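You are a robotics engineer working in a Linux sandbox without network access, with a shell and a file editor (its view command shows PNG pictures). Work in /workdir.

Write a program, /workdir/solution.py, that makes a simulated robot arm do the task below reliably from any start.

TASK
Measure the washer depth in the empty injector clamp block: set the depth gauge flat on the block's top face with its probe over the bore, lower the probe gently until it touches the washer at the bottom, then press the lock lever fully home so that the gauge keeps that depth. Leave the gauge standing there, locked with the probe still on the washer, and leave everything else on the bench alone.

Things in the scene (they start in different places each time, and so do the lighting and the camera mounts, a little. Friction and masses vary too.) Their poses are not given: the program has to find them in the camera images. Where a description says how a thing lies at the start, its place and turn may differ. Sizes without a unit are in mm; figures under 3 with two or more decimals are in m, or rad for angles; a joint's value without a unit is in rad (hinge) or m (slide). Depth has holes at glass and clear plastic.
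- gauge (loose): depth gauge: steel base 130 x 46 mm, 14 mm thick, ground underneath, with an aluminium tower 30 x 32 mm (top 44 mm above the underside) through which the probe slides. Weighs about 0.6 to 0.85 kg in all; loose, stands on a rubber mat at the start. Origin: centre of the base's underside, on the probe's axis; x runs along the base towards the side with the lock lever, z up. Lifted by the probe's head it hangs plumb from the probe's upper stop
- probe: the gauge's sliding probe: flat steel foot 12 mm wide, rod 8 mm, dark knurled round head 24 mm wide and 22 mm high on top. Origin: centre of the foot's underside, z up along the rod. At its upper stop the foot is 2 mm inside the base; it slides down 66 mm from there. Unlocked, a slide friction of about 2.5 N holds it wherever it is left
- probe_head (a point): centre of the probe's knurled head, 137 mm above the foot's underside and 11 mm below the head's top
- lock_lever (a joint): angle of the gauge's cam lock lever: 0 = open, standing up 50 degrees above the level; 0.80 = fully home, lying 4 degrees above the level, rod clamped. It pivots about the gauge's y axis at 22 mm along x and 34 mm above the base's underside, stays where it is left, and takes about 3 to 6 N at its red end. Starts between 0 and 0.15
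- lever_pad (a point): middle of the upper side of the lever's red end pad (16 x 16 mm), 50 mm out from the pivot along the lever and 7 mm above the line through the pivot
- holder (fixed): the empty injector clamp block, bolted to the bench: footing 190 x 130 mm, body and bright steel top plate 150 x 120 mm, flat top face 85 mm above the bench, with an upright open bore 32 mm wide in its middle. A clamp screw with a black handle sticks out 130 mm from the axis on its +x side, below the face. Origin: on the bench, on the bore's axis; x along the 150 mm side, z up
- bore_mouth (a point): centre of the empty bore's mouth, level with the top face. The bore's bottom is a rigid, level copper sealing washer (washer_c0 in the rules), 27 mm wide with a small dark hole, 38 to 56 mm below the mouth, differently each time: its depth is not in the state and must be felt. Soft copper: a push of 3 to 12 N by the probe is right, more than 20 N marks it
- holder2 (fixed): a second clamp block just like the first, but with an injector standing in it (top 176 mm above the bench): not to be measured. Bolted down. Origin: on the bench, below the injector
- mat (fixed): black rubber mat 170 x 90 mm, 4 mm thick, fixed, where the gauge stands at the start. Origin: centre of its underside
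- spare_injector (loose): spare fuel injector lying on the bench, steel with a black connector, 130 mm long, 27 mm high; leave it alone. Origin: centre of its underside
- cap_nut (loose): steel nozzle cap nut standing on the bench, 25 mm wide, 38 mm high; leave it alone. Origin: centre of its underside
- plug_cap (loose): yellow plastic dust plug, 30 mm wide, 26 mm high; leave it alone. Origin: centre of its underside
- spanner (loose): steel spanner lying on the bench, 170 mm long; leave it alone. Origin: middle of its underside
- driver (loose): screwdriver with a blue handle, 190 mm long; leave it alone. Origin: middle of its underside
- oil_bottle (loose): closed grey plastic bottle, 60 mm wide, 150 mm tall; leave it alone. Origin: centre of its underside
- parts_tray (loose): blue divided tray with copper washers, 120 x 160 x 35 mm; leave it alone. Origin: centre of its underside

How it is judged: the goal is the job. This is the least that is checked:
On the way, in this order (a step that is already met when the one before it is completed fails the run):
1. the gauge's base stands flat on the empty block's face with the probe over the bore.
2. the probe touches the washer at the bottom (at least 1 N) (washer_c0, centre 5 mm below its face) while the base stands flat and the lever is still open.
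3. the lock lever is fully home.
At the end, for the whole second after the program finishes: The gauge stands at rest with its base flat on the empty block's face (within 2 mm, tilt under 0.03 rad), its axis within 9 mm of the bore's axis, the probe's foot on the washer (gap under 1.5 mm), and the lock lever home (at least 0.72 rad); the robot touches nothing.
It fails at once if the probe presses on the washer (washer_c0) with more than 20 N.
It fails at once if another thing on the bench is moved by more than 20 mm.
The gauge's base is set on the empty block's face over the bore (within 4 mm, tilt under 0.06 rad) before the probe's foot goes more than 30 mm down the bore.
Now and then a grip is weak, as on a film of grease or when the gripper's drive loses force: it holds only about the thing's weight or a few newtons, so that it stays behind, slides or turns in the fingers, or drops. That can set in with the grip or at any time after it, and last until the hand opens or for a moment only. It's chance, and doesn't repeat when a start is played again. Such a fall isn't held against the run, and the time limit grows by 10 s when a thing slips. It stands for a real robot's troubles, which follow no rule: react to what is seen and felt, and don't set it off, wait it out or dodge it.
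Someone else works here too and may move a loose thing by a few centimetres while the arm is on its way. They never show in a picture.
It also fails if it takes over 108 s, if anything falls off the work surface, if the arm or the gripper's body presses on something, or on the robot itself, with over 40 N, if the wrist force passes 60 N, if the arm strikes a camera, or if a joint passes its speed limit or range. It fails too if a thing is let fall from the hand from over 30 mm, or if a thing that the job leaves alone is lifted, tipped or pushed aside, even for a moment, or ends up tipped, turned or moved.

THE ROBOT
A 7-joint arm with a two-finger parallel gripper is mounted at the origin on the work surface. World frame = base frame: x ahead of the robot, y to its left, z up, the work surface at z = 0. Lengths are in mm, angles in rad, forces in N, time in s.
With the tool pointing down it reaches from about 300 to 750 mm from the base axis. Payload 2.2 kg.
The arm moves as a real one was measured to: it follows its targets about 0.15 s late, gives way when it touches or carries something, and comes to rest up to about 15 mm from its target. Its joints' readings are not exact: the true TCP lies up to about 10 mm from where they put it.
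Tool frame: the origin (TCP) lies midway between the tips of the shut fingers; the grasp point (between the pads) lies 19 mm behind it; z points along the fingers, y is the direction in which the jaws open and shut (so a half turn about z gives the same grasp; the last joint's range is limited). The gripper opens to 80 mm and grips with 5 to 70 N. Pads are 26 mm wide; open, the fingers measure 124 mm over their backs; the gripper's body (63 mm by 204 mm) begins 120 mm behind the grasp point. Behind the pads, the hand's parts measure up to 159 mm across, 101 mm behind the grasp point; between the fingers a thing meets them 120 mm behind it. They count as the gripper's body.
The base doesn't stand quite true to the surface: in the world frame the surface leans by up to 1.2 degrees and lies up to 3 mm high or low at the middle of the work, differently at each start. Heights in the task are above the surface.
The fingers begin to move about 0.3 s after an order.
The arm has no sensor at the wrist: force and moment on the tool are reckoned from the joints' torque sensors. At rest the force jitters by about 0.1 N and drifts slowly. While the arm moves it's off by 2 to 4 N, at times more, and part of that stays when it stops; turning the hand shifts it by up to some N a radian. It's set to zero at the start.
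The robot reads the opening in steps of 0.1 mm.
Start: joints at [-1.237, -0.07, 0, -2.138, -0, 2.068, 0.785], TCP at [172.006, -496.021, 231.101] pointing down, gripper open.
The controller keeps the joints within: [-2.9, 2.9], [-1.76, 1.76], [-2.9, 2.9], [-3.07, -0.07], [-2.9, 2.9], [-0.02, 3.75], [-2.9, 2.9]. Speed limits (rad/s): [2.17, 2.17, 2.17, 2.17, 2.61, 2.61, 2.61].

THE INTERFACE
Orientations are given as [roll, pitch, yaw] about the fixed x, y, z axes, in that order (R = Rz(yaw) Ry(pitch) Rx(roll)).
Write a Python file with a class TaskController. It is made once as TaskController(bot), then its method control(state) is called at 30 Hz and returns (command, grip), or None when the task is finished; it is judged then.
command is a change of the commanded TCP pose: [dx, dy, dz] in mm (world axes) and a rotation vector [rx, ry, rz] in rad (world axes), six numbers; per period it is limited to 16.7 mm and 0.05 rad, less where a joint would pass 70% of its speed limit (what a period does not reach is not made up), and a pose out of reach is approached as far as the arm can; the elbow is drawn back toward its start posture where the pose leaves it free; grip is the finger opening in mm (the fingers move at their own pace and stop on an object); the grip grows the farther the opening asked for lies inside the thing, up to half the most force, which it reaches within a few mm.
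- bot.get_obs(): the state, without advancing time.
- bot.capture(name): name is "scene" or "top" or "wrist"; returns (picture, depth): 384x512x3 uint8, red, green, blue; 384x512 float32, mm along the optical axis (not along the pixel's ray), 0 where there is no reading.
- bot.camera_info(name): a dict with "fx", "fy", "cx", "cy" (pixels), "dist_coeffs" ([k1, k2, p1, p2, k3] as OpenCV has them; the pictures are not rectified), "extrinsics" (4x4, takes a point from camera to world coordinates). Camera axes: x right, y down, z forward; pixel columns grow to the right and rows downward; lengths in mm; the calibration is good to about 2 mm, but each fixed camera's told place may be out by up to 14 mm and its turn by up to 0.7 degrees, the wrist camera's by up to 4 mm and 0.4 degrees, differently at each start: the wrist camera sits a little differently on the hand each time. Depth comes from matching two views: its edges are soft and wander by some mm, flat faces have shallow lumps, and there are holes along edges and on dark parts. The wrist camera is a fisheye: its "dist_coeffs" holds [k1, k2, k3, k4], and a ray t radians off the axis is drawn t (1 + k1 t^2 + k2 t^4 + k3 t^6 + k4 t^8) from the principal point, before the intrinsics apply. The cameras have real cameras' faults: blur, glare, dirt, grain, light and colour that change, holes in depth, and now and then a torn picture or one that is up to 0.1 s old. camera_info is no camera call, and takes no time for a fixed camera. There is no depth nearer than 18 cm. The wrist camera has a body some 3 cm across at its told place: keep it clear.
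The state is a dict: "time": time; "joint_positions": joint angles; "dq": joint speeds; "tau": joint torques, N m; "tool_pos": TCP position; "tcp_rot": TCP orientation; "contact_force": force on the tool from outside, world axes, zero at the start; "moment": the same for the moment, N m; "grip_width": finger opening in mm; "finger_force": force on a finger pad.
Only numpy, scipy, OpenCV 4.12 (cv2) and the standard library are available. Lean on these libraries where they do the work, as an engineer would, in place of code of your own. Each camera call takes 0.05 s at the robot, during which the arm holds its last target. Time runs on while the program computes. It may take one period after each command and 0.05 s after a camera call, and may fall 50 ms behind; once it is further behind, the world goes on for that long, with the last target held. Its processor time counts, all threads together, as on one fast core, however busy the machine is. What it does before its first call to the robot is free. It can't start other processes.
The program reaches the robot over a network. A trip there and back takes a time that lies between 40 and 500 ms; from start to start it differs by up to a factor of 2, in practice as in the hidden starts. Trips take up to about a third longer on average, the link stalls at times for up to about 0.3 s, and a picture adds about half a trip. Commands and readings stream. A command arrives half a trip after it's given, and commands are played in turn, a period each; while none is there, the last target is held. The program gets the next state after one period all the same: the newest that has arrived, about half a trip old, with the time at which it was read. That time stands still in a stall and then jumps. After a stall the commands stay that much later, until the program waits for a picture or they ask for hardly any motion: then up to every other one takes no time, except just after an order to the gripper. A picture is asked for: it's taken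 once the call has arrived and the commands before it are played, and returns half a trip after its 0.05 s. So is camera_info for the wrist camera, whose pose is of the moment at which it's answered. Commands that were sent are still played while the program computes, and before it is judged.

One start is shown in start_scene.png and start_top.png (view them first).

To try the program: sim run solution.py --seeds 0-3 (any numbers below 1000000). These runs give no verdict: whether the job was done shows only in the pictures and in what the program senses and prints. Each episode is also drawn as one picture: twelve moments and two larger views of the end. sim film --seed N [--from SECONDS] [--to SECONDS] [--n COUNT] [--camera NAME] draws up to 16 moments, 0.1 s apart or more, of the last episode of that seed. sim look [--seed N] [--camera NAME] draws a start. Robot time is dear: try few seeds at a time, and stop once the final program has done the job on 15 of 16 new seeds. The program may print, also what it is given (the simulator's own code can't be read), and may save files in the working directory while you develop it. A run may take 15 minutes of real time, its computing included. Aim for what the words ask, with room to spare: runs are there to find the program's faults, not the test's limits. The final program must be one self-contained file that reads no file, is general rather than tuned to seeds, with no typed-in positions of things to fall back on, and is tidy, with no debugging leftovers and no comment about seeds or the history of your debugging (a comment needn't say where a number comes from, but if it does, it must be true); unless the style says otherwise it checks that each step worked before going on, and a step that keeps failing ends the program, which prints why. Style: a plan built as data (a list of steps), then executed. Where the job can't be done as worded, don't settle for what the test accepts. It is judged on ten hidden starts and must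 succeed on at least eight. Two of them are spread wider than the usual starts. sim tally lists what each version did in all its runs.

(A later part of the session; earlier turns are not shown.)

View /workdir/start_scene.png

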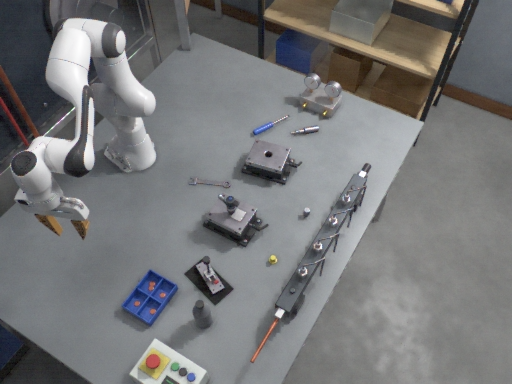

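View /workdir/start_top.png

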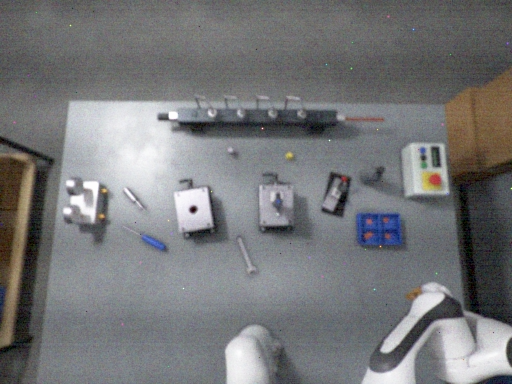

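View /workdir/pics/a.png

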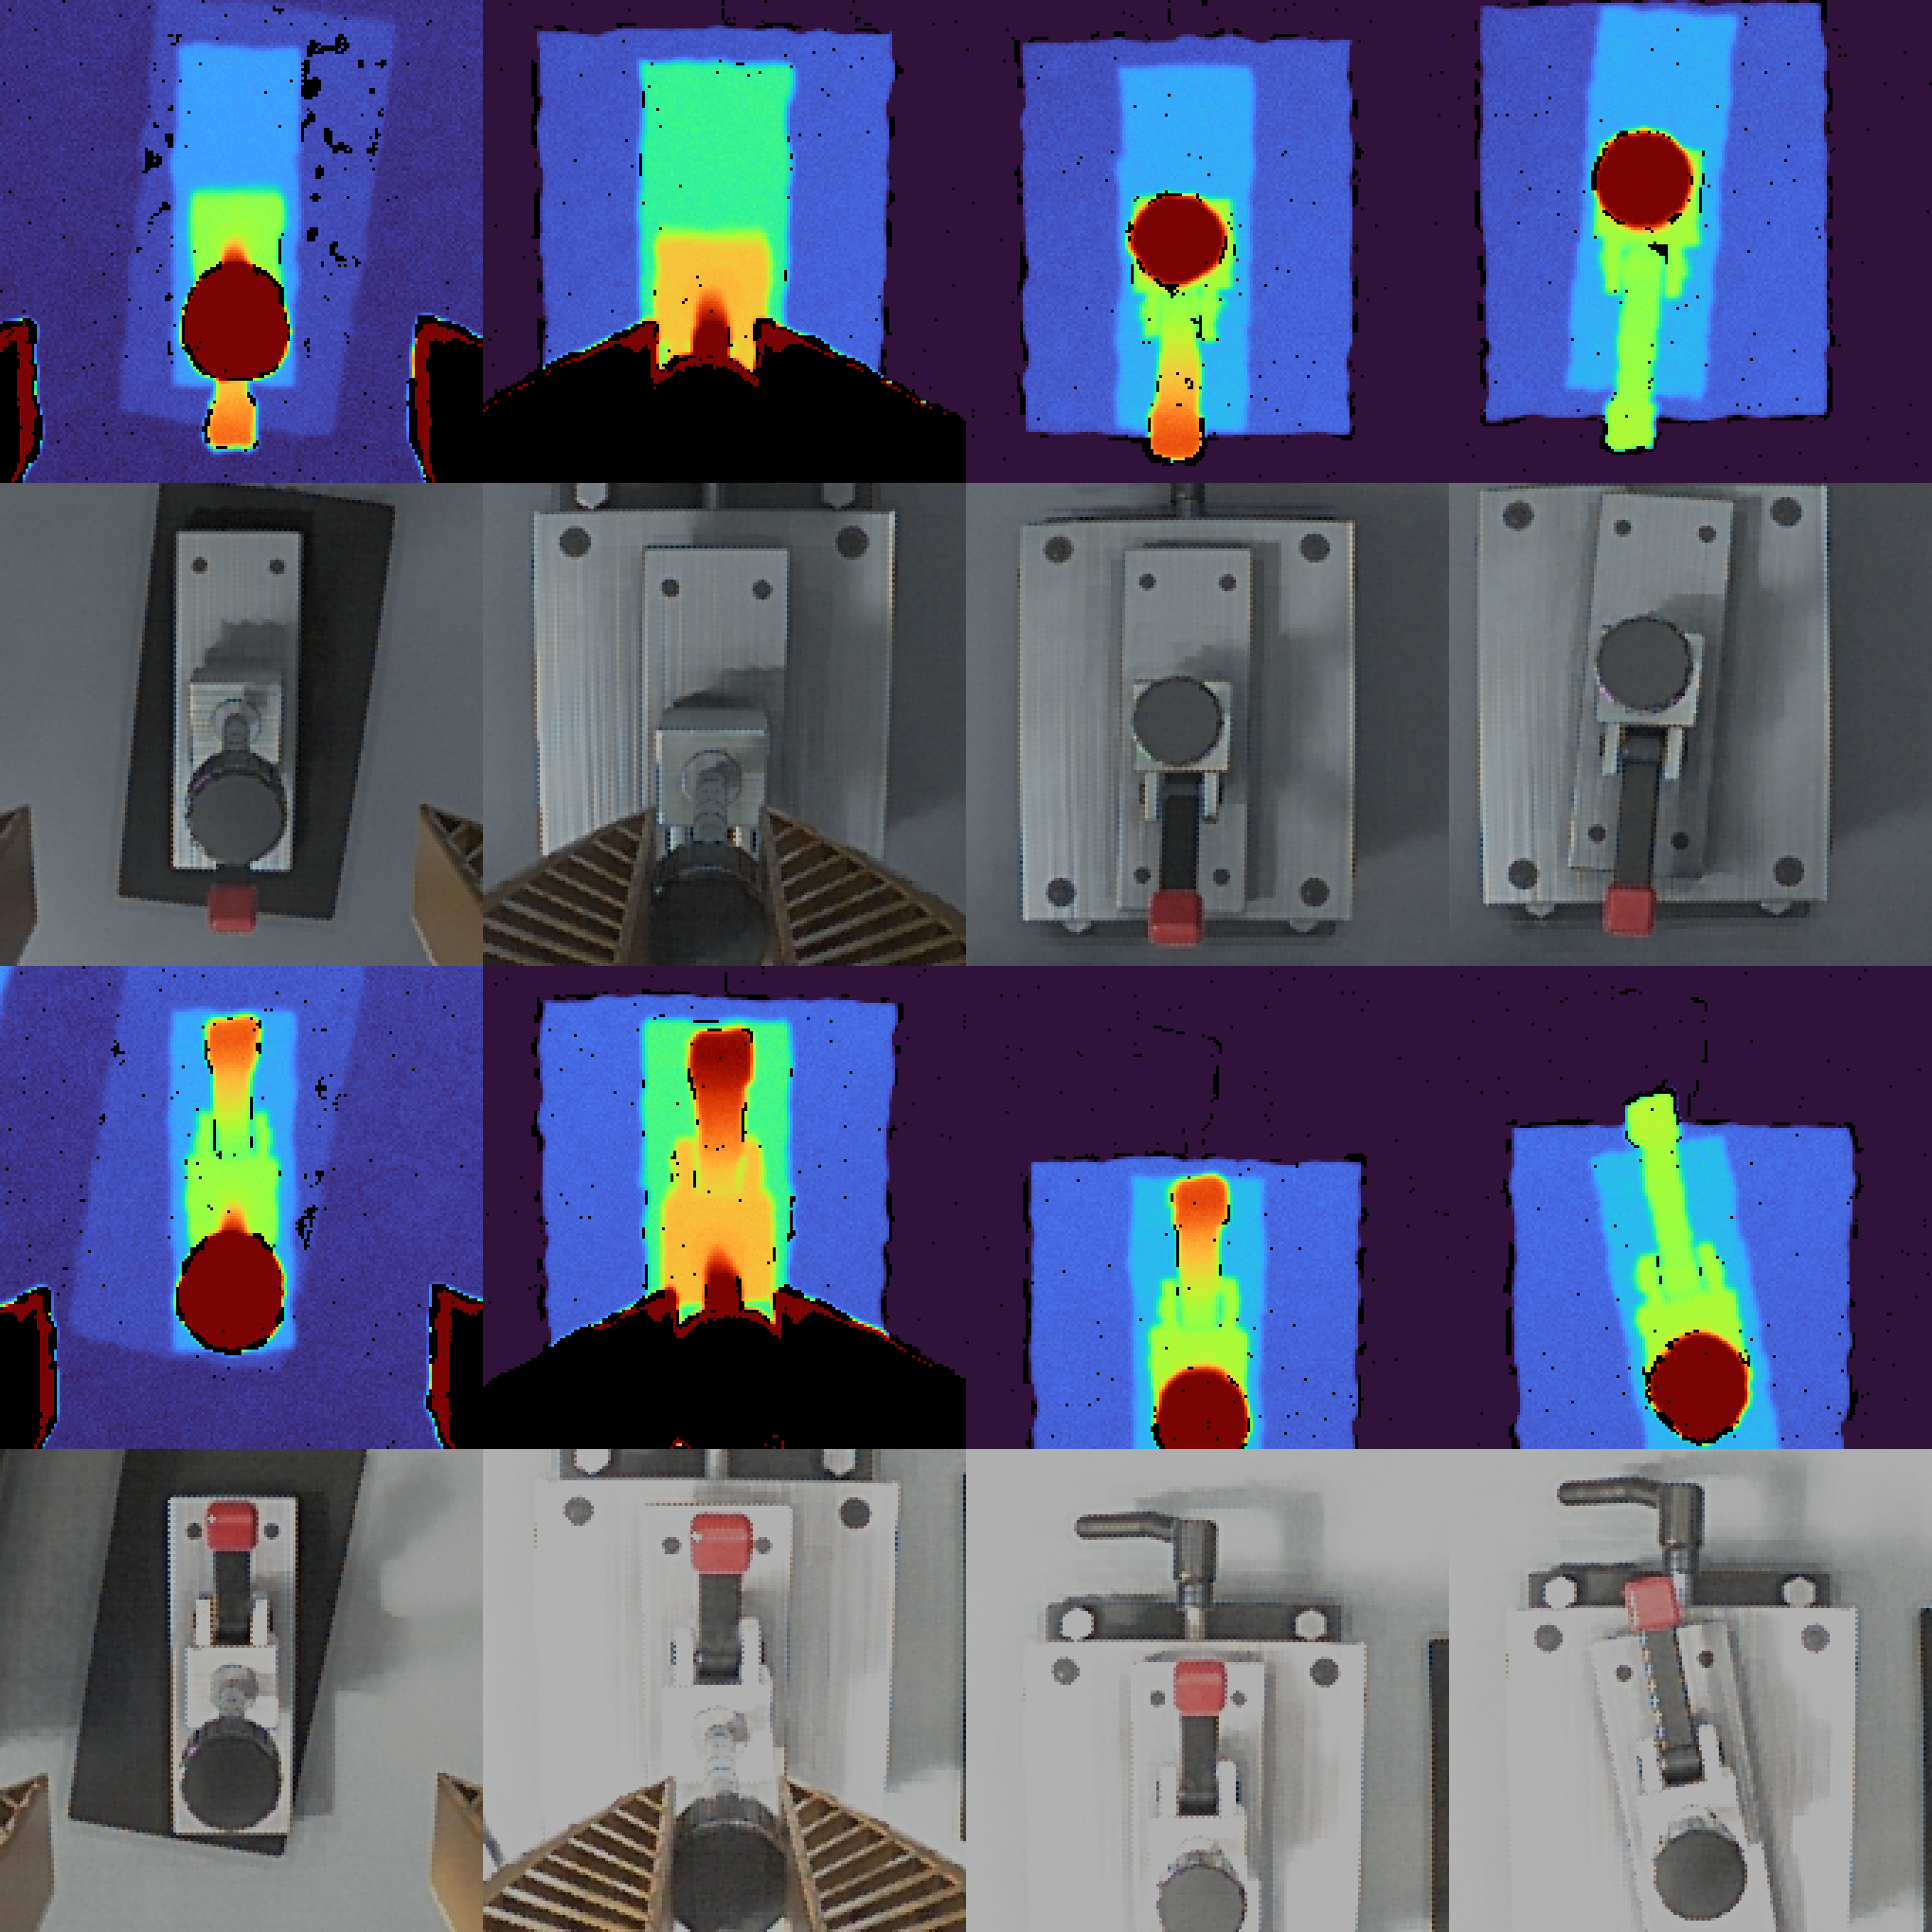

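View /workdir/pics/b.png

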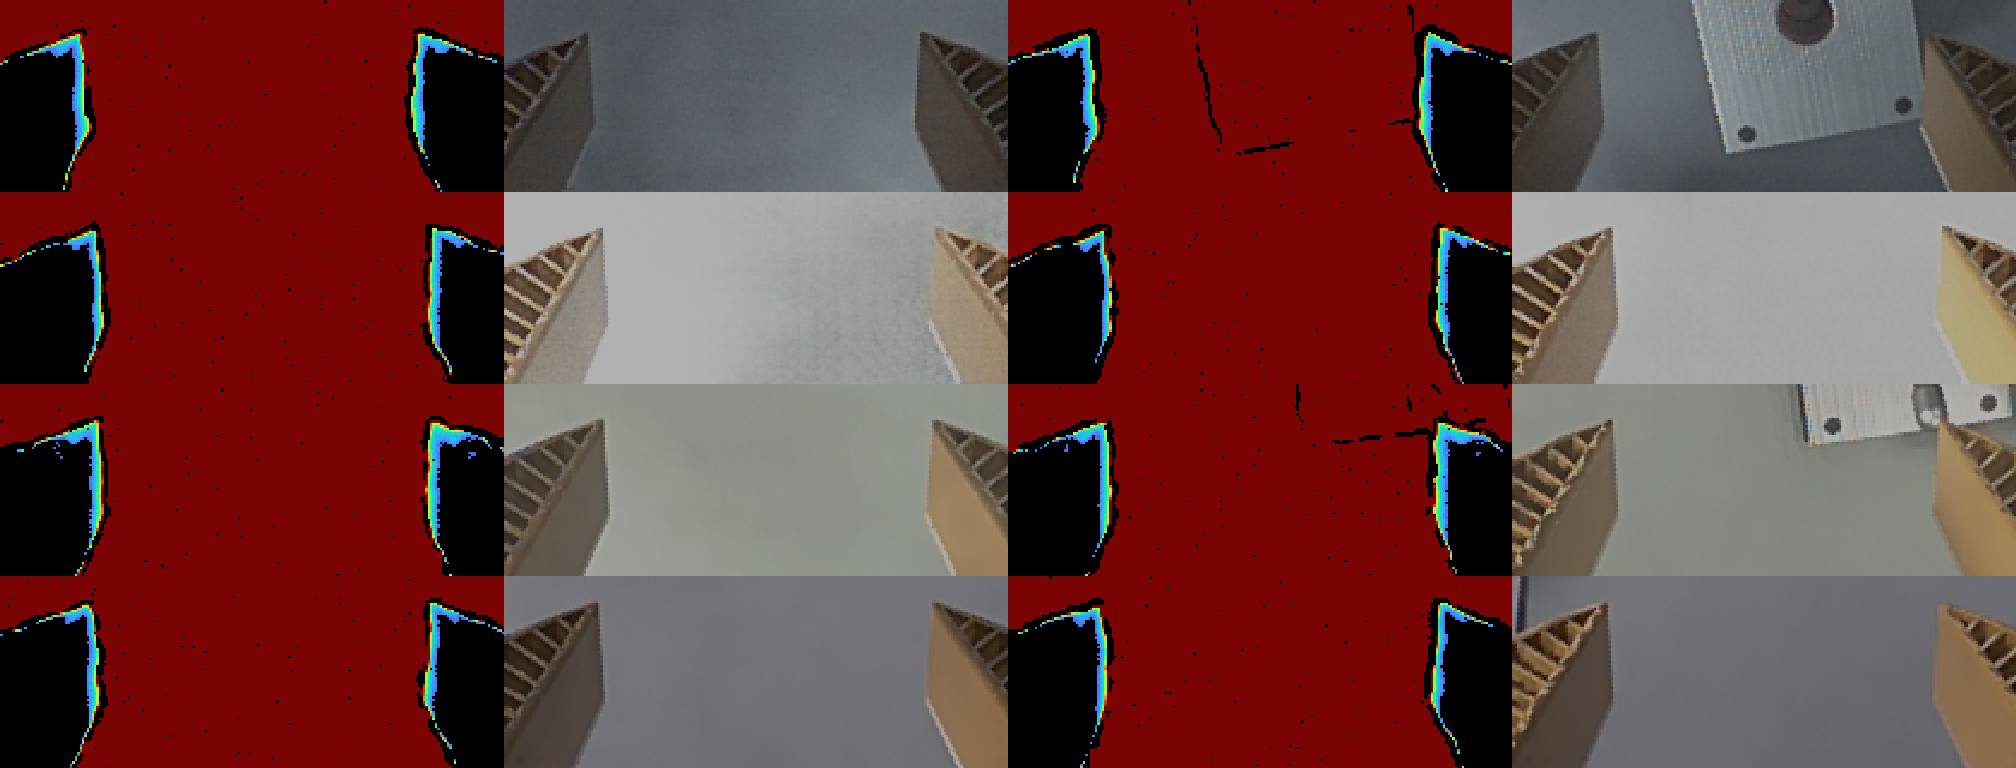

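```bash
cd /workdir; cat > solution.py <<'EOF'
"""Measure the washer depth in the empty injector clamp block with the depth gauge.

The gauge is carried by its probe head, set on the block, and the same grip then lowers the
probe until the washer is felt. The shut fingertips press the lock lever home.
The job is the list PLAN at the end of the file; TaskController executes it.
Lengths are in mm, angles in rad, forces in N. Poses are 4x4 matrices.
"""
from collections import Counter, deque
from dataclasses import dataclass
from typing import Callable, Optional

import cv2
import numpy as np
from numpy.linalg import inv, norm
from scipy.optimize import least_squares
from scipy.spatial.transform import Rotation

PERIOD = 1 / 30
REACH = (260.0, 790.0)            # things are looked for at these distances from the base axis

# The block
FACE_HEIGHT = 85.0
FACE_HALF = (75.0, 60.0)
WASHER_DEPTHS = (38.0, 56.0)

# The gauge, in its own frame, with the probe at its upper stop
BASE_HALF = (65.0, 23.0)
BASE_TOP = 14.0
TOWER_TOP = 44.0
FOOT_INSET = 2.0
HEAD_CENTRE = 139.0
HEAD_TOP = 150.0
PIVOT = np.array([22.0, 0.0, 34.0])
LEVER_OPEN_SLOPE = np.radians(50)
LEVER_HOME = 0.80
PAD_MIDDLE, PAD_END, PAD_RISE = 50.0, 57.0, 7.0

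# The hand
OPEN, FIRM_GRIP, LIGHT_GRIP, SHUT = 80.0, 10.0, 22.0, 0.0
GRASP_DEPTH = 21.0                # how far the fingertips reach past the head's centre
LOOK_HEIGHT = 235.0               # TCP height for looking and travelling, over everything on the bench
CARRY_CLEARANCE = 30.0
SAG = 10.0                        # the arm gives way by about this under the gauge's weight
BUMP_FORCE = 27.0
FINGERS_DOWN = np.diag([1.0, -1.0, -1.0, 1.0])

# What counts as done
SET_OFFSET = 3.0                  # gauge axis to bore axis when setting down
KEPT_OFFSET = 6.0                 # the same once the hand has let go
FLAT_TILT = 0.025
FLAT_GAP = 2.0


class StepFailed(Exception):
    """A step did not achieve what it should."""


class GripLost(StepFailed):
    """The gauge has left the fingers."""


# ---------------------------------------------------------------------------- geometry

def pose(rotation, position):
    result = np.eye(4)
    result[:3, :3], result[:3, 3] = rotation, position
    return result


def shift(x=0.0, y=0.0, z=0.0):
    return pose(np.eye(3), (x, y, z))


def turn(rotvec):
    return pose(Rotation.from_rotvec(rotvec).as_matrix(), 0.0)


def apply(transform, points):
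    return np.asarray(points) @ transform[:3, :3].T + transform[:3, 3]


def rotvec_between(start, end):
    return Rotation.from_matrix(end[:3, :3] @ start[:3, :3].T).as_rotvec()


def frame(origin, z_axis, x_hint):
    """The pose at origin with this z axis, and its x axis as near to x_hint as can be."""
    z = z_axis / norm(z_axis)
    x = x_hint - z * (x_hint @ z)
    x = x / norm(x)
    return pose(np.column_stack([x, np.cross(z, x), z]), origin)


def tilt(transform, up=(0.0, 0.0, 1.0)):
    return float(np.arccos(np.clip(transform[:3, 2] @ up, -1, 1)))


def facing_out(transform):
    """The pose or its half turn about z, whichever has x pointing away from the robot."""
    outward = transform[:2, 0] @ transform[:2, 3] > 0
    return transform if outward else transform @ turn((0, 0, np.pi))


def hand_at(place):
    """The tool pose at place with the fingers against its z axis and the jaws along its y."""
    return facing_out(place) @ FINGERS_DOWN


def lever_point(angle, along):
    """A point of the lever pad's upper side, in the gauge's frame."""
    slope = LEVER_OPEN_SLOPE - np.asarray(angle)
    x = along * np.cos(slope) - PAD_RISE * np.sin(slope)
    z = along * np.sin(slope) + PAD_RISE * np.cos(slope)
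    return PIVOT + np.stack([x, np.zeros_like(x), z], axis=-1)


def fit_plane(points):
    """Coefficients of z = ax + by + c with outliers trimmed, and the inliers' count."""
    design = np.column_stack([points[:, :2], np.ones(len(points))])
    keep = np.ones(len(points), bool)
    for _ in range(5):
        coeffs = np.linalg.lstsq(design[keep], points[keep, 2], rcond=None)[0]
        error = np.abs(design @ coeffs - points[:, 2])
        keep = error <= max(3 * np.median(error[keep]), 0.8)
    return coeffs, int(keep.sum())


def plane_frame(coeffs):
    return frame((0, 0, coeffs[2]), np.array([-coeffs[0], -coeffs[1], 1]), np.array([1.0, 0, 0]))


# ---------------------------------------------------------------------------- seeing

class Camera:
    """Turns a camera's pictures into those of an ideal pinhole camera."""
    SIZE = (660, 460)

    def __init__(self, info, fisheye):
        told = np.array([[info["fx"], 0, info["cx"]], [0, info["fy"], info["cy"]], [0, 0, 1]])
        self.focal, self.centre = info["fx"], np.array(self.SIZE) / 2
        ideal = np.array([[self.focal, 0, self.centre[0]], [0, self.focal, self.centre[1]], [0, 0, 1]])
        make_maps = cv2.fisheye.initUndistortRectifyMap if fisheye else cv2.initUndistortRectifyMap
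        self.maps = make_maps(told, np.asarray(info["dist_coeffs"], float), np.eye(3), ideal,
                              self.SIZE, cv2.CV_32FC1)
        pixels = np.dstack(np.meshgrid(*map(np.arange, self.SIZE)))
        self.rays = np.dstack([(pixels - self.centre) / self.focal, np.ones(pixels.shape[:2])])

    def rectify(self, picture):
        return cv2.remap(picture, *self.maps, cv2.INTER_NEAREST)


class View:
    """One picture as world points, with their heights above the bench (NaN where unknown)."""

    def __init__(self, camera, place, colour, depth, nearest=1.0):
        self.camera, self.place = camera, place
        self.colour = camera.rectify(colour)
        self.depth = camera.rectify(np.where(depth > nearest, depth, 0).astype(np.float32))
        self.depth[self.depth == 0] = np.nan
        self.points = apply(place, camera.rays * self.depth[..., None])
        radius = np.hypot(self.points[..., 0], self.points[..., 1])
        self.in_reach = (radius > REACH[0]) & (radius < REACH[1]) & (self.points[..., 0] > 0)
        low = self.points[self.in_reach & (np.abs(self.points[..., 2]) < 40)][::9]
        if len(low) < 200:
            raise StepFailed("the bench is not in the picture")
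        self.bench = plane_frame(fit_plane(low)[0])
        self.up = self.bench[:3, 2]
        self.height = self.height_of(self.points)

    def height_of(self, points):
        return (points - self.bench[:3, 3]) @ self.up

    def depths(self, points):
        """The points' own depths, and the depths measured along their rays."""
        local = apply(inv(self.place), points)
        pixel = np.rint(local[..., :2] / local[..., 2:] * self.camera.focal + self.camera.centre)
        inside = ((pixel >= 0) & (pixel < Camera.SIZE)).all(axis=-1)
        pixel = np.where(inside[..., None], pixel, 0).astype(int)
        return local[..., 2], np.where(inside, self.depth[pixel[..., 1], pixel[..., 0]], np.nan)

    def seen_at(self, place, points):
        """The surface points seen along the rays through points; both are in the frame place."""
        own, measured = self.depths(apply(place, points))
        eye = apply(inv(place), self.place[:3, 3])
        return eye + (points - eye) * (measured / own)[..., None]

    def blobs(self, mask, least):
        """The world points of each connected part of mask with at least so many pixels."""
        mask = mask & self.in_reach
        joined = cv2.morphologyEx(mask.astype(np.uint8), cv2.MORPH_CLOSE, np.ones((3, 3), np.uint8))
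        labels = cv2.connectedComponents(joined)[1][mask]
        points = self.points[mask]
        return [points[labels == label] for label in np.flatnonzero(np.bincount(labels) >= least)]

    def heights_around(self, point, inner, outer):
        points, heights = self.points[::2, ::2], self.height[::2, ::2]
        distance = np.hypot(points[..., 0] - point[0], points[..., 1] - point[1])
        return heights[(distance >= inner) & (distance < outer)]


def fingertip_error(camera, mount, depth):
    """How far from the TCP the open fingertips' middle appears, in the tool frame, or None."""
    depth = camera.rectify(depth)
    near = (depth > 0) & (depth < 215)
    points = apply(mount, camera.rays[near] * depth[near][:, None])
    points = points[(np.abs(points[:, 0]) < 22) & (np.abs(np.abs(points[:, 1]) - OPEN / 2) < 8)]
    tips = []
    for finger in (points[points[:, 1] < 0], points[points[:, 1] > 0]):
        if len(finger) < 60:
            return None
        edge = finger[np.abs(finger[:, 2] - np.median(finger[:, 2])) < 4]
        tips.append([np.percentile(edge[:, 0], [3, 97]).mean(), *np.median(edge[:, 1:], axis=0)])
    return np.mean(tips, axis=0)


def find_empty_block(view):
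    """The rough pose of the top face that has the block's size and nothing tall in its middle."""
    found = []
    for blob in view.blobs(np.abs(view.height - FACE_HEIGHT) < 11, least=300):
        centre, sides, degrees = cv2.minAreaRect(blob[:, :2].astype(np.float32))
        misfit = np.abs(np.sort(sides)[::-1] - 2 * np.array(FACE_HALF)).max()
        middle = view.heights_around(centre, 0, 45)
        if misfit < 35 and len(middle) and np.mean(middle > FACE_HEIGHT + 30) < 0.04:
            yaw = np.radians(degrees) + (np.pi / 2 if sides[0] < sides[1] else 0)
            along = np.array([np.cos(yaw), np.sin(yaw), 0])
            found.append((misfit, frame((*centre, np.median(blob[:, 2])), view.up, along)))
    return min(found, key=lambda item: item[0])[1] if found else None


def find_heads(view):
    """Small tops that stand far above their surroundings like the probe's head, likeliest first."""
    found = []
    for blob in view.blobs((view.height > 115) & (view.height < 255), least=6):
        top = blob[blob[:, 2] > np.percentile(blob[:, 2], 90) - 12]
        centre = np.median(top, axis=0)
        ring = view.heights_around(centre, 20, 45)
        if len(ring) and np.percentile(norm(blob[:, :2] - centre[:2], axis=1), 90) < 25:
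            rise = view.height_of(centre) - np.median(ring)
            if rise > 85:
                found.append((abs(rise - (HEAD_TOP - BASE_TOP)), centre))
    return [centre for _, centre in sorted(found, key=lambda item: item[0])]


def find_red_pads(view):
    """The middles of red patches no larger than the lever's pad, reddest first."""
    colour = view.colour.astype(np.float32) + 4
    redness = colour[..., 0] / colour[..., 1:].max(axis=-1)
    red = (redness > 1.5) & (colour[..., 1] < 1.3 * colour[..., 2]) & (view.height > 4)
    patches = [blob for blob in view.blobs(red, least=20) if blob.std(axis=0).max() < 14]
    return [np.median(blob, axis=0) for blob in sorted(patches, key=len, reverse=True)]


def fit_face(view, place, half, reach=10.0):
    """Refine the pose of a flat rectangular face from its surface and its drop-off edges."""
    inside = np.array([(x, y, 0) for x in np.arange(4 - half[0], half[0] - 3, 2)
                       for y in np.arange(4 - half[1], half[1] - 3, 2)])
    rim, outward = [], []
    for axis in (0, 1):
        along = np.arange(3 - half[1 - axis], half[1 - axis] - 2, 1.0)
        for sign in (-1, 1):
            normal = np.eye(3)[axis] * sign
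            rim.append(normal * half[axis] + np.outer(along, np.eye(3)[1 - axis]))
            outward.append(np.tile(normal, (len(along), 1)))
    rim, outward = np.vstack(rim), np.vstack(outward)
    # Unknowns: x, y, yaw, and the width by which depth pictures fatten a thing.
    design = np.column_stack([outward[:, :2], np.cross(rim, outward)[:, 2], np.ones(len(rim))])

    for slack, span in ((9.0, reach), (4.0, 7.0), (2.5, 6.0)):
        surface = view.seen_at(place, inside)
        surface = surface[np.abs(surface[:, 2]) < slack]
        if len(surface) < 60:
            return None
        place = place @ plane_frame(fit_plane(surface)[0])

        offsets = np.arange(-span, span, 0.5)
        level = view.seen_at(place, rim[:, None] + outward[:, None] * offsets[:, None])[..., 2]
        index = np.arange(len(offsets))
        first_low = (level < -7).argmax(axis=1)
        last_on = np.where((np.abs(level) < 3) & (index < first_low[:, None]), index, -1).max(axis=1)
        found = (last_on >= 0) & (first_low - last_on <= 9)
        edge = (offsets[first_low] + offsets[last_on]) / 2
        if found.sum() < 30:
            return None
        fit = least_squares(lambda p: np.append(design[found] @ p - edge[found], 2 * (p[3] - 1)),
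                            np.zeros(4), loss="soft_l1", x_scale=(1, 1, 0.02, 1)).x
        place = place @ shift(fit[0], fit[1]) @ turn((0, 0, fit[2]))

    agree = found & (np.abs(design @ fit - edge) < 2)
    enough = (np.abs(outward[agree, :2]).sum(axis=0) >= 15).all()
    return place if enough and agree.sum() > 0.7 * found.sum() and -1.5 < fit[3] < 3 else None


@dataclass
class Gauge:
    place: np.ndarray
    head: Optional[np.ndarray] = None      # centre of the head in the world, where seen
    travel: Optional[float] = None         # the probe's way down from its upper stop, where seen
    lever: Optional[float] = None          # the lever's angle, where seen
    toppled: bool = False


# Balls inside the gauge that reach to its surface: x, y, z, radius, weight.
GAUGE_BALLS = np.array(
    [(x, y, 7, 7, 1) for x in (-59, -44, -28, 28, 44, 59) for y in (-17, 17)]
    + [(x, 0, 7, 7, 1) for x in (-59, -44, -28)]
    + [(x, y, TOWER_TOP - 6, 6, 1.5) for x in (-9, 9) for y in (-10, 10)]
    + [(0, 0, z, 4, 0.5) for z in (70, 90, 110)]
    + [(x, y, HEAD_CENTRE + 3, 8, 1.5) for x, y in ((4, 0), (-4, 0), (0, 4), (0, -4))]
    + [(*(lever_point(0.07, along) - (0, 0, 6)), 6, 2) for along in (35, PAD_MIDDLE)])


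def match_gauge(view, rotations, origins):
    """For each pose, the share of the gauge's model that the depth picture bears out."""
    centres = GAUGE_BALLS[:, :3] @ rotations.transpose(0, 2, 1) + origins[:, None]
    radius, weight = GAUGE_BALLS[:, 3], GAUGE_BALLS[:, 4]
    own, measured = view.depths(centres)
    gap = measured - own + radius
    score = np.nan_to_num(np.exp(-(gap / 6) ** 2)) - (gap > radius + 6)
    score[view.height_of(centres) < 1] = -1
    return score @ weight / weight.sum()


def climb(view, place, rng):
    """The best-matching gauge pose near place, by random search, and its match."""
    best = -np.inf
    for spread in (7, 6, 5, 4, 3, 2, 1.5):
        steps = rng.normal(size=(2, 250, 3)) * spread
        steps[:, 0] = 0
        rotations = Rotation.from_rotvec(steps[0] / 90).as_matrix() @ place[:3, :3]
        origins = place[:3, 3] + steps[1]
        scores = match_gauge(view, rotations, origins)
        best, place = scores.max(), pose(rotations[scores.argmax()], origins[scores.argmax()])
    return best, place


def search_gauge(view, anchors, rotations, keep):
    """Gauge poses with their matches, best first. An anchor is (model point, world point)."""
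    rng, results = np.random.default_rng(0), []
    for model_point, world_point in anchors:
        origins = world_point - rotations @ model_point
        for i in np.argsort(-match_gauge(view, rotations, origins))[:keep]:
            results.append(climb(view, pose(rotations[i], origins[i]), rng))
    return sorted(results, key=lambda item: -item[0])


def measure_gauge(view, guess):
    """Fit the base near the guessed pose, then read off the head and lever. None if it isn't there."""
    top = fit_face(view, guess @ shift(z=BASE_TOP), BASE_HALF)
    if top is None:
        return None
    gauge = Gauge(top @ shift(z=-BASE_TOP))
    points = apply(inv(gauge.place), view.points[norm(view.points - top[:3, 3], axis=-1) < 160])
    if np.sum((np.abs(points[:, :2]).max(axis=1) < 16) & (points[:, 2] > 22)) < 60:
        return None

    column = points[(norm(points[:, :2], axis=1) < 20) & (points[:, 2] > 70)]
    if len(column) > 40:
        disc = column[np.abs(column[:, 2] - np.percentile(column[:, 2], 80)) < 3]
        if len(disc) > 40 and disc[:, :2].std(axis=0).min() > 4.5:
            height = np.median(disc[:, 2])
            gauge.travel = HEAD_TOP - height
            gauge.head = apply(gauge.place, (*disc[:, :2].mean(axis=0), height - HEAD_TOP + HEAD_CENTRE))

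    most = 15
    for side in (1, -1):
        x, y, z = (points * (side, side, 1) - PIVOT).T
        out, slope = np.hypot(x, z), np.arctan2(z, x)
        pad = (np.abs(y) < 5) & (np.abs(out - PAD_MIDDLE) < 4) & (slope > -0.05) & (slope < 1.15)
        if pad.sum() > most:
            most = pad.sum()
            gauge.lever = LEVER_OPEN_SLOPE - np.median(slope[pad] - np.arcsin(PAD_RISE / out[pad]))
            gauge.place = top @ shift(z=-BASE_TOP) @ turn((0, 0, np.pi * (side < 0)))
    return gauge


def track_gauge(view, guess):
    """The gauge at or near the guessed pose, or None."""
    return (measure_gauge(view, guess)
            or measure_gauge(view, climb(view, guess, np.random.default_rng(0))[1]))


def detect_gauge(view):
    """The gauge anywhere in the picture: standing, leaning or toppled. None if it isn't there."""
    pads = [(lever_point(0.07, PAD_MIDDLE), point) for point in find_red_pads(view)[:3]]
    heads = [(np.array([0, 0, HEAD_TOP]), point) for point in find_heads(view)[:2]]
    yaws = Rotation.from_euler("z", np.linspace(0, 2 * np.pi, 72)[:, None]).as_matrix()
    for rotations, keep in ((view.bench[:3, :3] @ yaws, 1), (None, 5)):
        if rotations is None:
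            rotations = Rotation.random(20000, random_state=0).as_matrix()
            rotations = rotations[rotations[:, 2, 2] > -0.3]
        for match, place in search_gauge(view, pads + heads, rotations, keep)[:3]:
            if tilt(place, view.up) < 0.9:
                gauge = measure_gauge(view, place)
                if gauge and gauge.head is not None:
                    return gauge
            elif match > 0.4:
                return toppled_gauge(view, place)
    return None


def toppled_gauge(view, place):
    """A lying gauge, its head placed by the points seen on it."""
    head = apply(place, (0, 0, HEAD_CENTRE))
    for _ in range(3):
        points = view.points[(norm(view.points - head, axis=-1) < 22)
                             & (view.height > view.height_of(head) + 3)]
        if len(points) < 30:
            return None
        head = np.append(points[:, :2].mean(axis=0), np.percentile(points[:, 2], 85) - 12)
    return Gauge(frame(place[:3, 3], head - place[:3, 3], place[:3, 0]), head, 0.0, toppled=True)
EOF
cat > dev/t1.py <<'EOF'
import pickle,glob,sys,time,numpy as np
sys.path.insert(0,'.')
from solution import *
np.set_printoptions(precision=2,suppress=True,linewidth=170)
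def tool(o): return pose(Rotation.from_euler('xyz',o['tcp_rot']).as_matrix(),o['tool_pos'])
for f in sorted(glob.glob('data/e1_*'),key=lambda f:f.split('_')[-1]):
    log,caps=pickle.load(open(f,'rb')); print(f)
    for n,im,d,ci,o in caps:
        if n=='scene': continue
        cam=Camera(ci,n=='wrist'); t=time.process_time(); v=View(cam,ci['extrinsics'],im,d,205 if n=='wrist' else 1); t1=time.process_time()
        if n=='top':
            b=find_empty_block(v); print(' top',None if b is None else b[:3,3],find_heads(v),t1-t,time.process_time()-t1)
        else:
            print(' tips',fingertip_error(cam,inv(tool(o))@ci['extrinsics'],d),end=' '); g=detect_gauge(v)
            print(g and (g.place[:3,3],g.head,round(g.travel,1),g.lever,tilt(g.place,v.up)),len(find_red_pads(v)),'%.2f'%(time.process_time()-t1))
for f in sorted(glob.glob('data/e2_*')):
    log,caps=pickle.load(open(f,'rb')); print(f); cam=Camera(caps[1][3],True); G=None
    for k,(n,im,d,ci,o,tag) in enumerate(caps):
        if k<2: continue
        v=View(cam,ci['extrinsics'],im,d,205); t=time.process_time(); T=tool(o)
        if k==2:
            B=fit_face(v,find_empty_block(v),FACE_HALF); print('B',B[:3,3],tilt(B,v.up),v.height_of(B[:3,3]))
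            p=apply(inv(B),v.points); m=(norm(p[...,:2],axis=-1)<11)&(p[...,2]<-30); print('washer',np.percentile(p[m][:,2],[10,50,90]))
            continue
        if k in(3,4): g=detect_gauge(v)
        elif k in (7,8,9): g=track_gauge(v,T@H)
        else: g=track_gauge(v,G)
        if g is None: print(k,tag,'none'); continue
        G=g.place; H=inv(T)@G
        s=''
        if k>=8:
            b=fit_face(v,B,FACE_HALF,16)
            if b is not None: r=inv(b)@G; s=(b[:3,3]-B[:3,3],r[:3,3],r[:2,2]*1000,round(np.arctan(r[1,0]/r[0,0]),3))
        print(k,tag,'inhand',H[:3,3],H[:2,2]*1000,'head',None if g.head is None else apply(inv(G),g.head),g.travel and round(g.travel,1),g.lever and round(g.lever,3),s,'%.2f'%(time.process_time()-t))
EOF
OMP_NUM_THREADS=1 OPENBLAS_NUM_THREADS=1 python3 dev/t1.py
```

```text
data/e1_1799214026_1181.pkl
 top [ 363.4  -193.68   76.02] [array([442.63, 178.43, 143.92]), array([ 593.09, -426.46,  129.5 ])] 0.030213162999999987 0.012054617999999961
 tips [ -0.82  -2.51 -10.53] None 0 0.20
 tips [ -1.79  -2.44 -10.53] (array([457.88, 146.22,   2.48]), array([460.24, 147.31, 141.22]), np.float64(0.3), np.float64(0.13202305930585034), 0.004222342451615577) 1 0.09
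 tips [ -0.93  -2.39 -10.65] (array([461.81, 156.22,   8.11]), array([462.84, 156.26, 147.29]), np.float64(-0.2), np.float64(0.11161525552184393), 0.004479053711365269) 1 0.08
 top [ 360.21 -193.3    76.01] [array([ 593.4 , -424.35,  132.97])] 0.013755101999999964 0.008091026999999973
data/e1_1799214024_1182.pkl
 top [490.33 -40.44  92.53] [array([ 473.44, -203.89,  156.04]), array([ 578.15, -432.03,  150.34])] 0.014145022999999979 0.010093776000000054
 tips [ -2.39   1.28 -11.15] None 0 0.19
 tips [ -1.69   1.37 -10.93] (array([ 475.42, -220.16,   10.87]), array([ 473.7 , -219.66,  149.57]), np.float64(0.3), np.float64(0.12115947867692578), 0.004668525107548636) 2 0.09
 tips [ -1.51   1.25 -11.18] None 1 0.35
 top [490.1  -39.74  93.51] [array([ 476.66, -202.48,  161.25]), array([ 578.54, -430.8 ,  151.24]), array([552.06,  75.98, 197.84])] 0.015409240000000102 0.008131563999999925
data/e1_1799214025_1183.pkl
 top [554.87 204.26  98.49] [array([654.69, -32.47, 157.36]), array([ 601.45, -478.67,  145.27]), array([455.04, 643.84, 155.31])] 0.014511030000000202 0.01064874899999979
 tips [-2.66  1.26 -9.42] None 0 0.19
 tips [-2.64  1.3  -9.71] None 0 0.28
 tips [-1.93  1.27 -9.82] None 0 0.15
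 top None [array([652.4 , -34.3 , 159.46]), array([ 600.12, -476.13,  147.43])] 0.01511973099999997 0.008314017999999646
data/e1_1799214025_1185.pkl
 top [ 573.7  -231.4    89.21] [array([514.27, 243.73, 152.23]), array([ 576.02, -481.3 ,  150.01]), array([450.72, 639.06, 150.93])] 0.01585607099999997 0.010053869000000049
 tips [  0.28   0.59 -10.96] None 3 0.39
 tips [  0.06   0.44 -11.02] (array([ 660.31, -223.04,   83.41]), array([ 525.37, -194.85,   75.83]), 0.0, None, 1.5938954703129757) 5 0.40
 tips [  0.58   0.57 -11.15] (array([532.45, 245.61,   7.64]), array([526.52, 244.87, 146.61]), np.float64(-0.1), np.float64(0.01793700156314626), 0.007816590356852657) 1 0.08
 top [ 575.39 -230.17   87.8 ] [array([ 574.65, -484.54,  149.07]), array([451.51, 639.31, 153.65])] 0.014343581999999966 0.006772913999999908
data/e2_5100.pkl
B [ 372.74 -219.43   92.09] 0.00043376661668533825 85.06784650613608
washer [-48.93 -47.86 -46.66]
3 gauge inhand [ 51.77  29.31 229.68] [  1.07 -16.55] head [  0.47   0.   138.97] 0.0 0.126  0.07
4 pre inhand [  1.12   0.76 175.8 ] [ 0.06 -5.68] head [ -0.3    0.17 138.83] 0.2 0.129  0.07
5 grasp inhand [ -3.98   0.16 121.06] [-5.64 -6.15] head None None 0.115  0.03
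6 grasp inhand [ -4.02  -1.7  121.06] [-11.37  -0.99] head None None 0.102  0.03
7 lift inhand [ -3.88  -1.31 121.16] [-8.6  -6.17] head None None 0.103  0.02
8 carry inhand [ -3.75  -1.12 121.54] [-19.85  -6.78] head None None 0.085 (array([-0.84, -0.66, -0.51]), array([-0.82, -0.41, 15.41]), array([-37.62,  -6.01]), np.float64(-0.011)) 0.04
9 lower inhand [ -6.55  -1.42 119.36] [ 5.96 -5.9 ] head None None 0.101 (array([-1.15, -0.5 , -0.63]), array([-3.84,  1.92, -0.03]), array([ -4.44, -12.33]), np.float64(-0.016)) 0.04
10 hold inhand [-5.95 -1.69 70.71] [14.08  2.48] head None None 0.117 (array([-1.43,  1.17, -0.76]), array([-2.45, -0.04,  0.14]), array([ -1.14, -17.06]), np.float64(-0.016)) 0.04
11 up inhand [ 54.85  -5.21 162.68] [ 56.16 -11.26] head [ 0.05  0.29 89.09] 49.9 0.107 (array([-1.4 , -2.53, -0.81]), array([-4.39,  0.46,  0.04]), array([2.11, 0.5 ]), np.float64(-0.016)) 0.04
12 lever inhand [60.46  2.65 94.05] [ 18.56 -22.14] head None None 0.117 (array([-1.12, -0.08, -0.51]), array([-3.85,  0.35,  0.12]), array([1.19, 3.28]), np.float64(-0.021)) 0.04
13 press none
14 end inhand [ 71.55 -10.76 147.28] [39.47  8.91] head [-0.12  0.16 89.1 ] 49.9 0.813 (array([-0.82, -1.72, -0.61]), array([1.94, 0.7 , 0.  ]), array([-0.22, -0.52]), np.float64(-0.096)) 0.04
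data/e2_5101.pkl
B [485.72 -47.83  92.93] 0.0008503802319727718 84.78351889665687
washer [-40.48 -39.52 -38.58]
3 gauge inhand [ 26.76   4.14 228.9 ] [11.03  1.58] head [  1.74  -0.66 138.51] 0.5 0.113  0.08
4 pre inhand [  1.95  -0.4  174.83] [-3.87 -1.79] head [ -0.75   0.32 138.32] 0.7 0.085  0.08
5 grasp inhand [ -0.9   -1.59 120.7 ] [-1.08 -6.77] head None None 0.089  0.03
6 grasp inhand [ -0.69  -0.3  120.83] [-14.01  15.78] head None None 0.101  0.03
7 lift inhand [ -1.42  -0.63 120.53] [ 7.77 16.99] head None None 0.077  0.02
8 carry inhand [ -1.08  -0.27 120.41] [ 5.71 14.  ] head None None 0.083 (array([ 0.03, -0.44, -0.33]), array([-3.11,  0.06, 17.33]), array([-12.57,   9.84]), np.float64(0.009)) 0.04
9 lower inhand [ -0.06  -0.01 119.3 ] [-9.87 10.11] head None None 0.085 (array([-0.38,  0.17, -0.56]), array([-2.87,  0.66,  0.22]), array([-6.08,  6.99]), np.float64(0.001)) 0.04
10 hold inhand [-1.17  0.13 79.2 ] [-6.46 17.81] head None None None (array([-0.33,  1.  , -0.78]), array([-2.96,  1.04,  0.14]), array([-2.58, 14.72]), np.float64(0.011)) 0.04
11 up inhand [  3.19  -0.93 158.35] [19.04  5.96] head [ 0.1  -0.57 97.07] 41.9 0.091 (array([ 1.67, -0.6 , -0.17]), array([-2.1 ,  0.86,  0.16]), array([-2.42, -2.1 ]), np.float64(0.008)) 0.04
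12 lever none
13 press none
14 end inhand [ 15.02   2.65 150.03] [ 2.13 15.46] head [ 0.98  0.19 97.05] 42.0 0.813 (array([ 1.27, -0.4 , -0.09]), array([-2.25,  2.81,  0.08]), array([-0.19,  4.95]), np.float64(0.182)) 0.04
```

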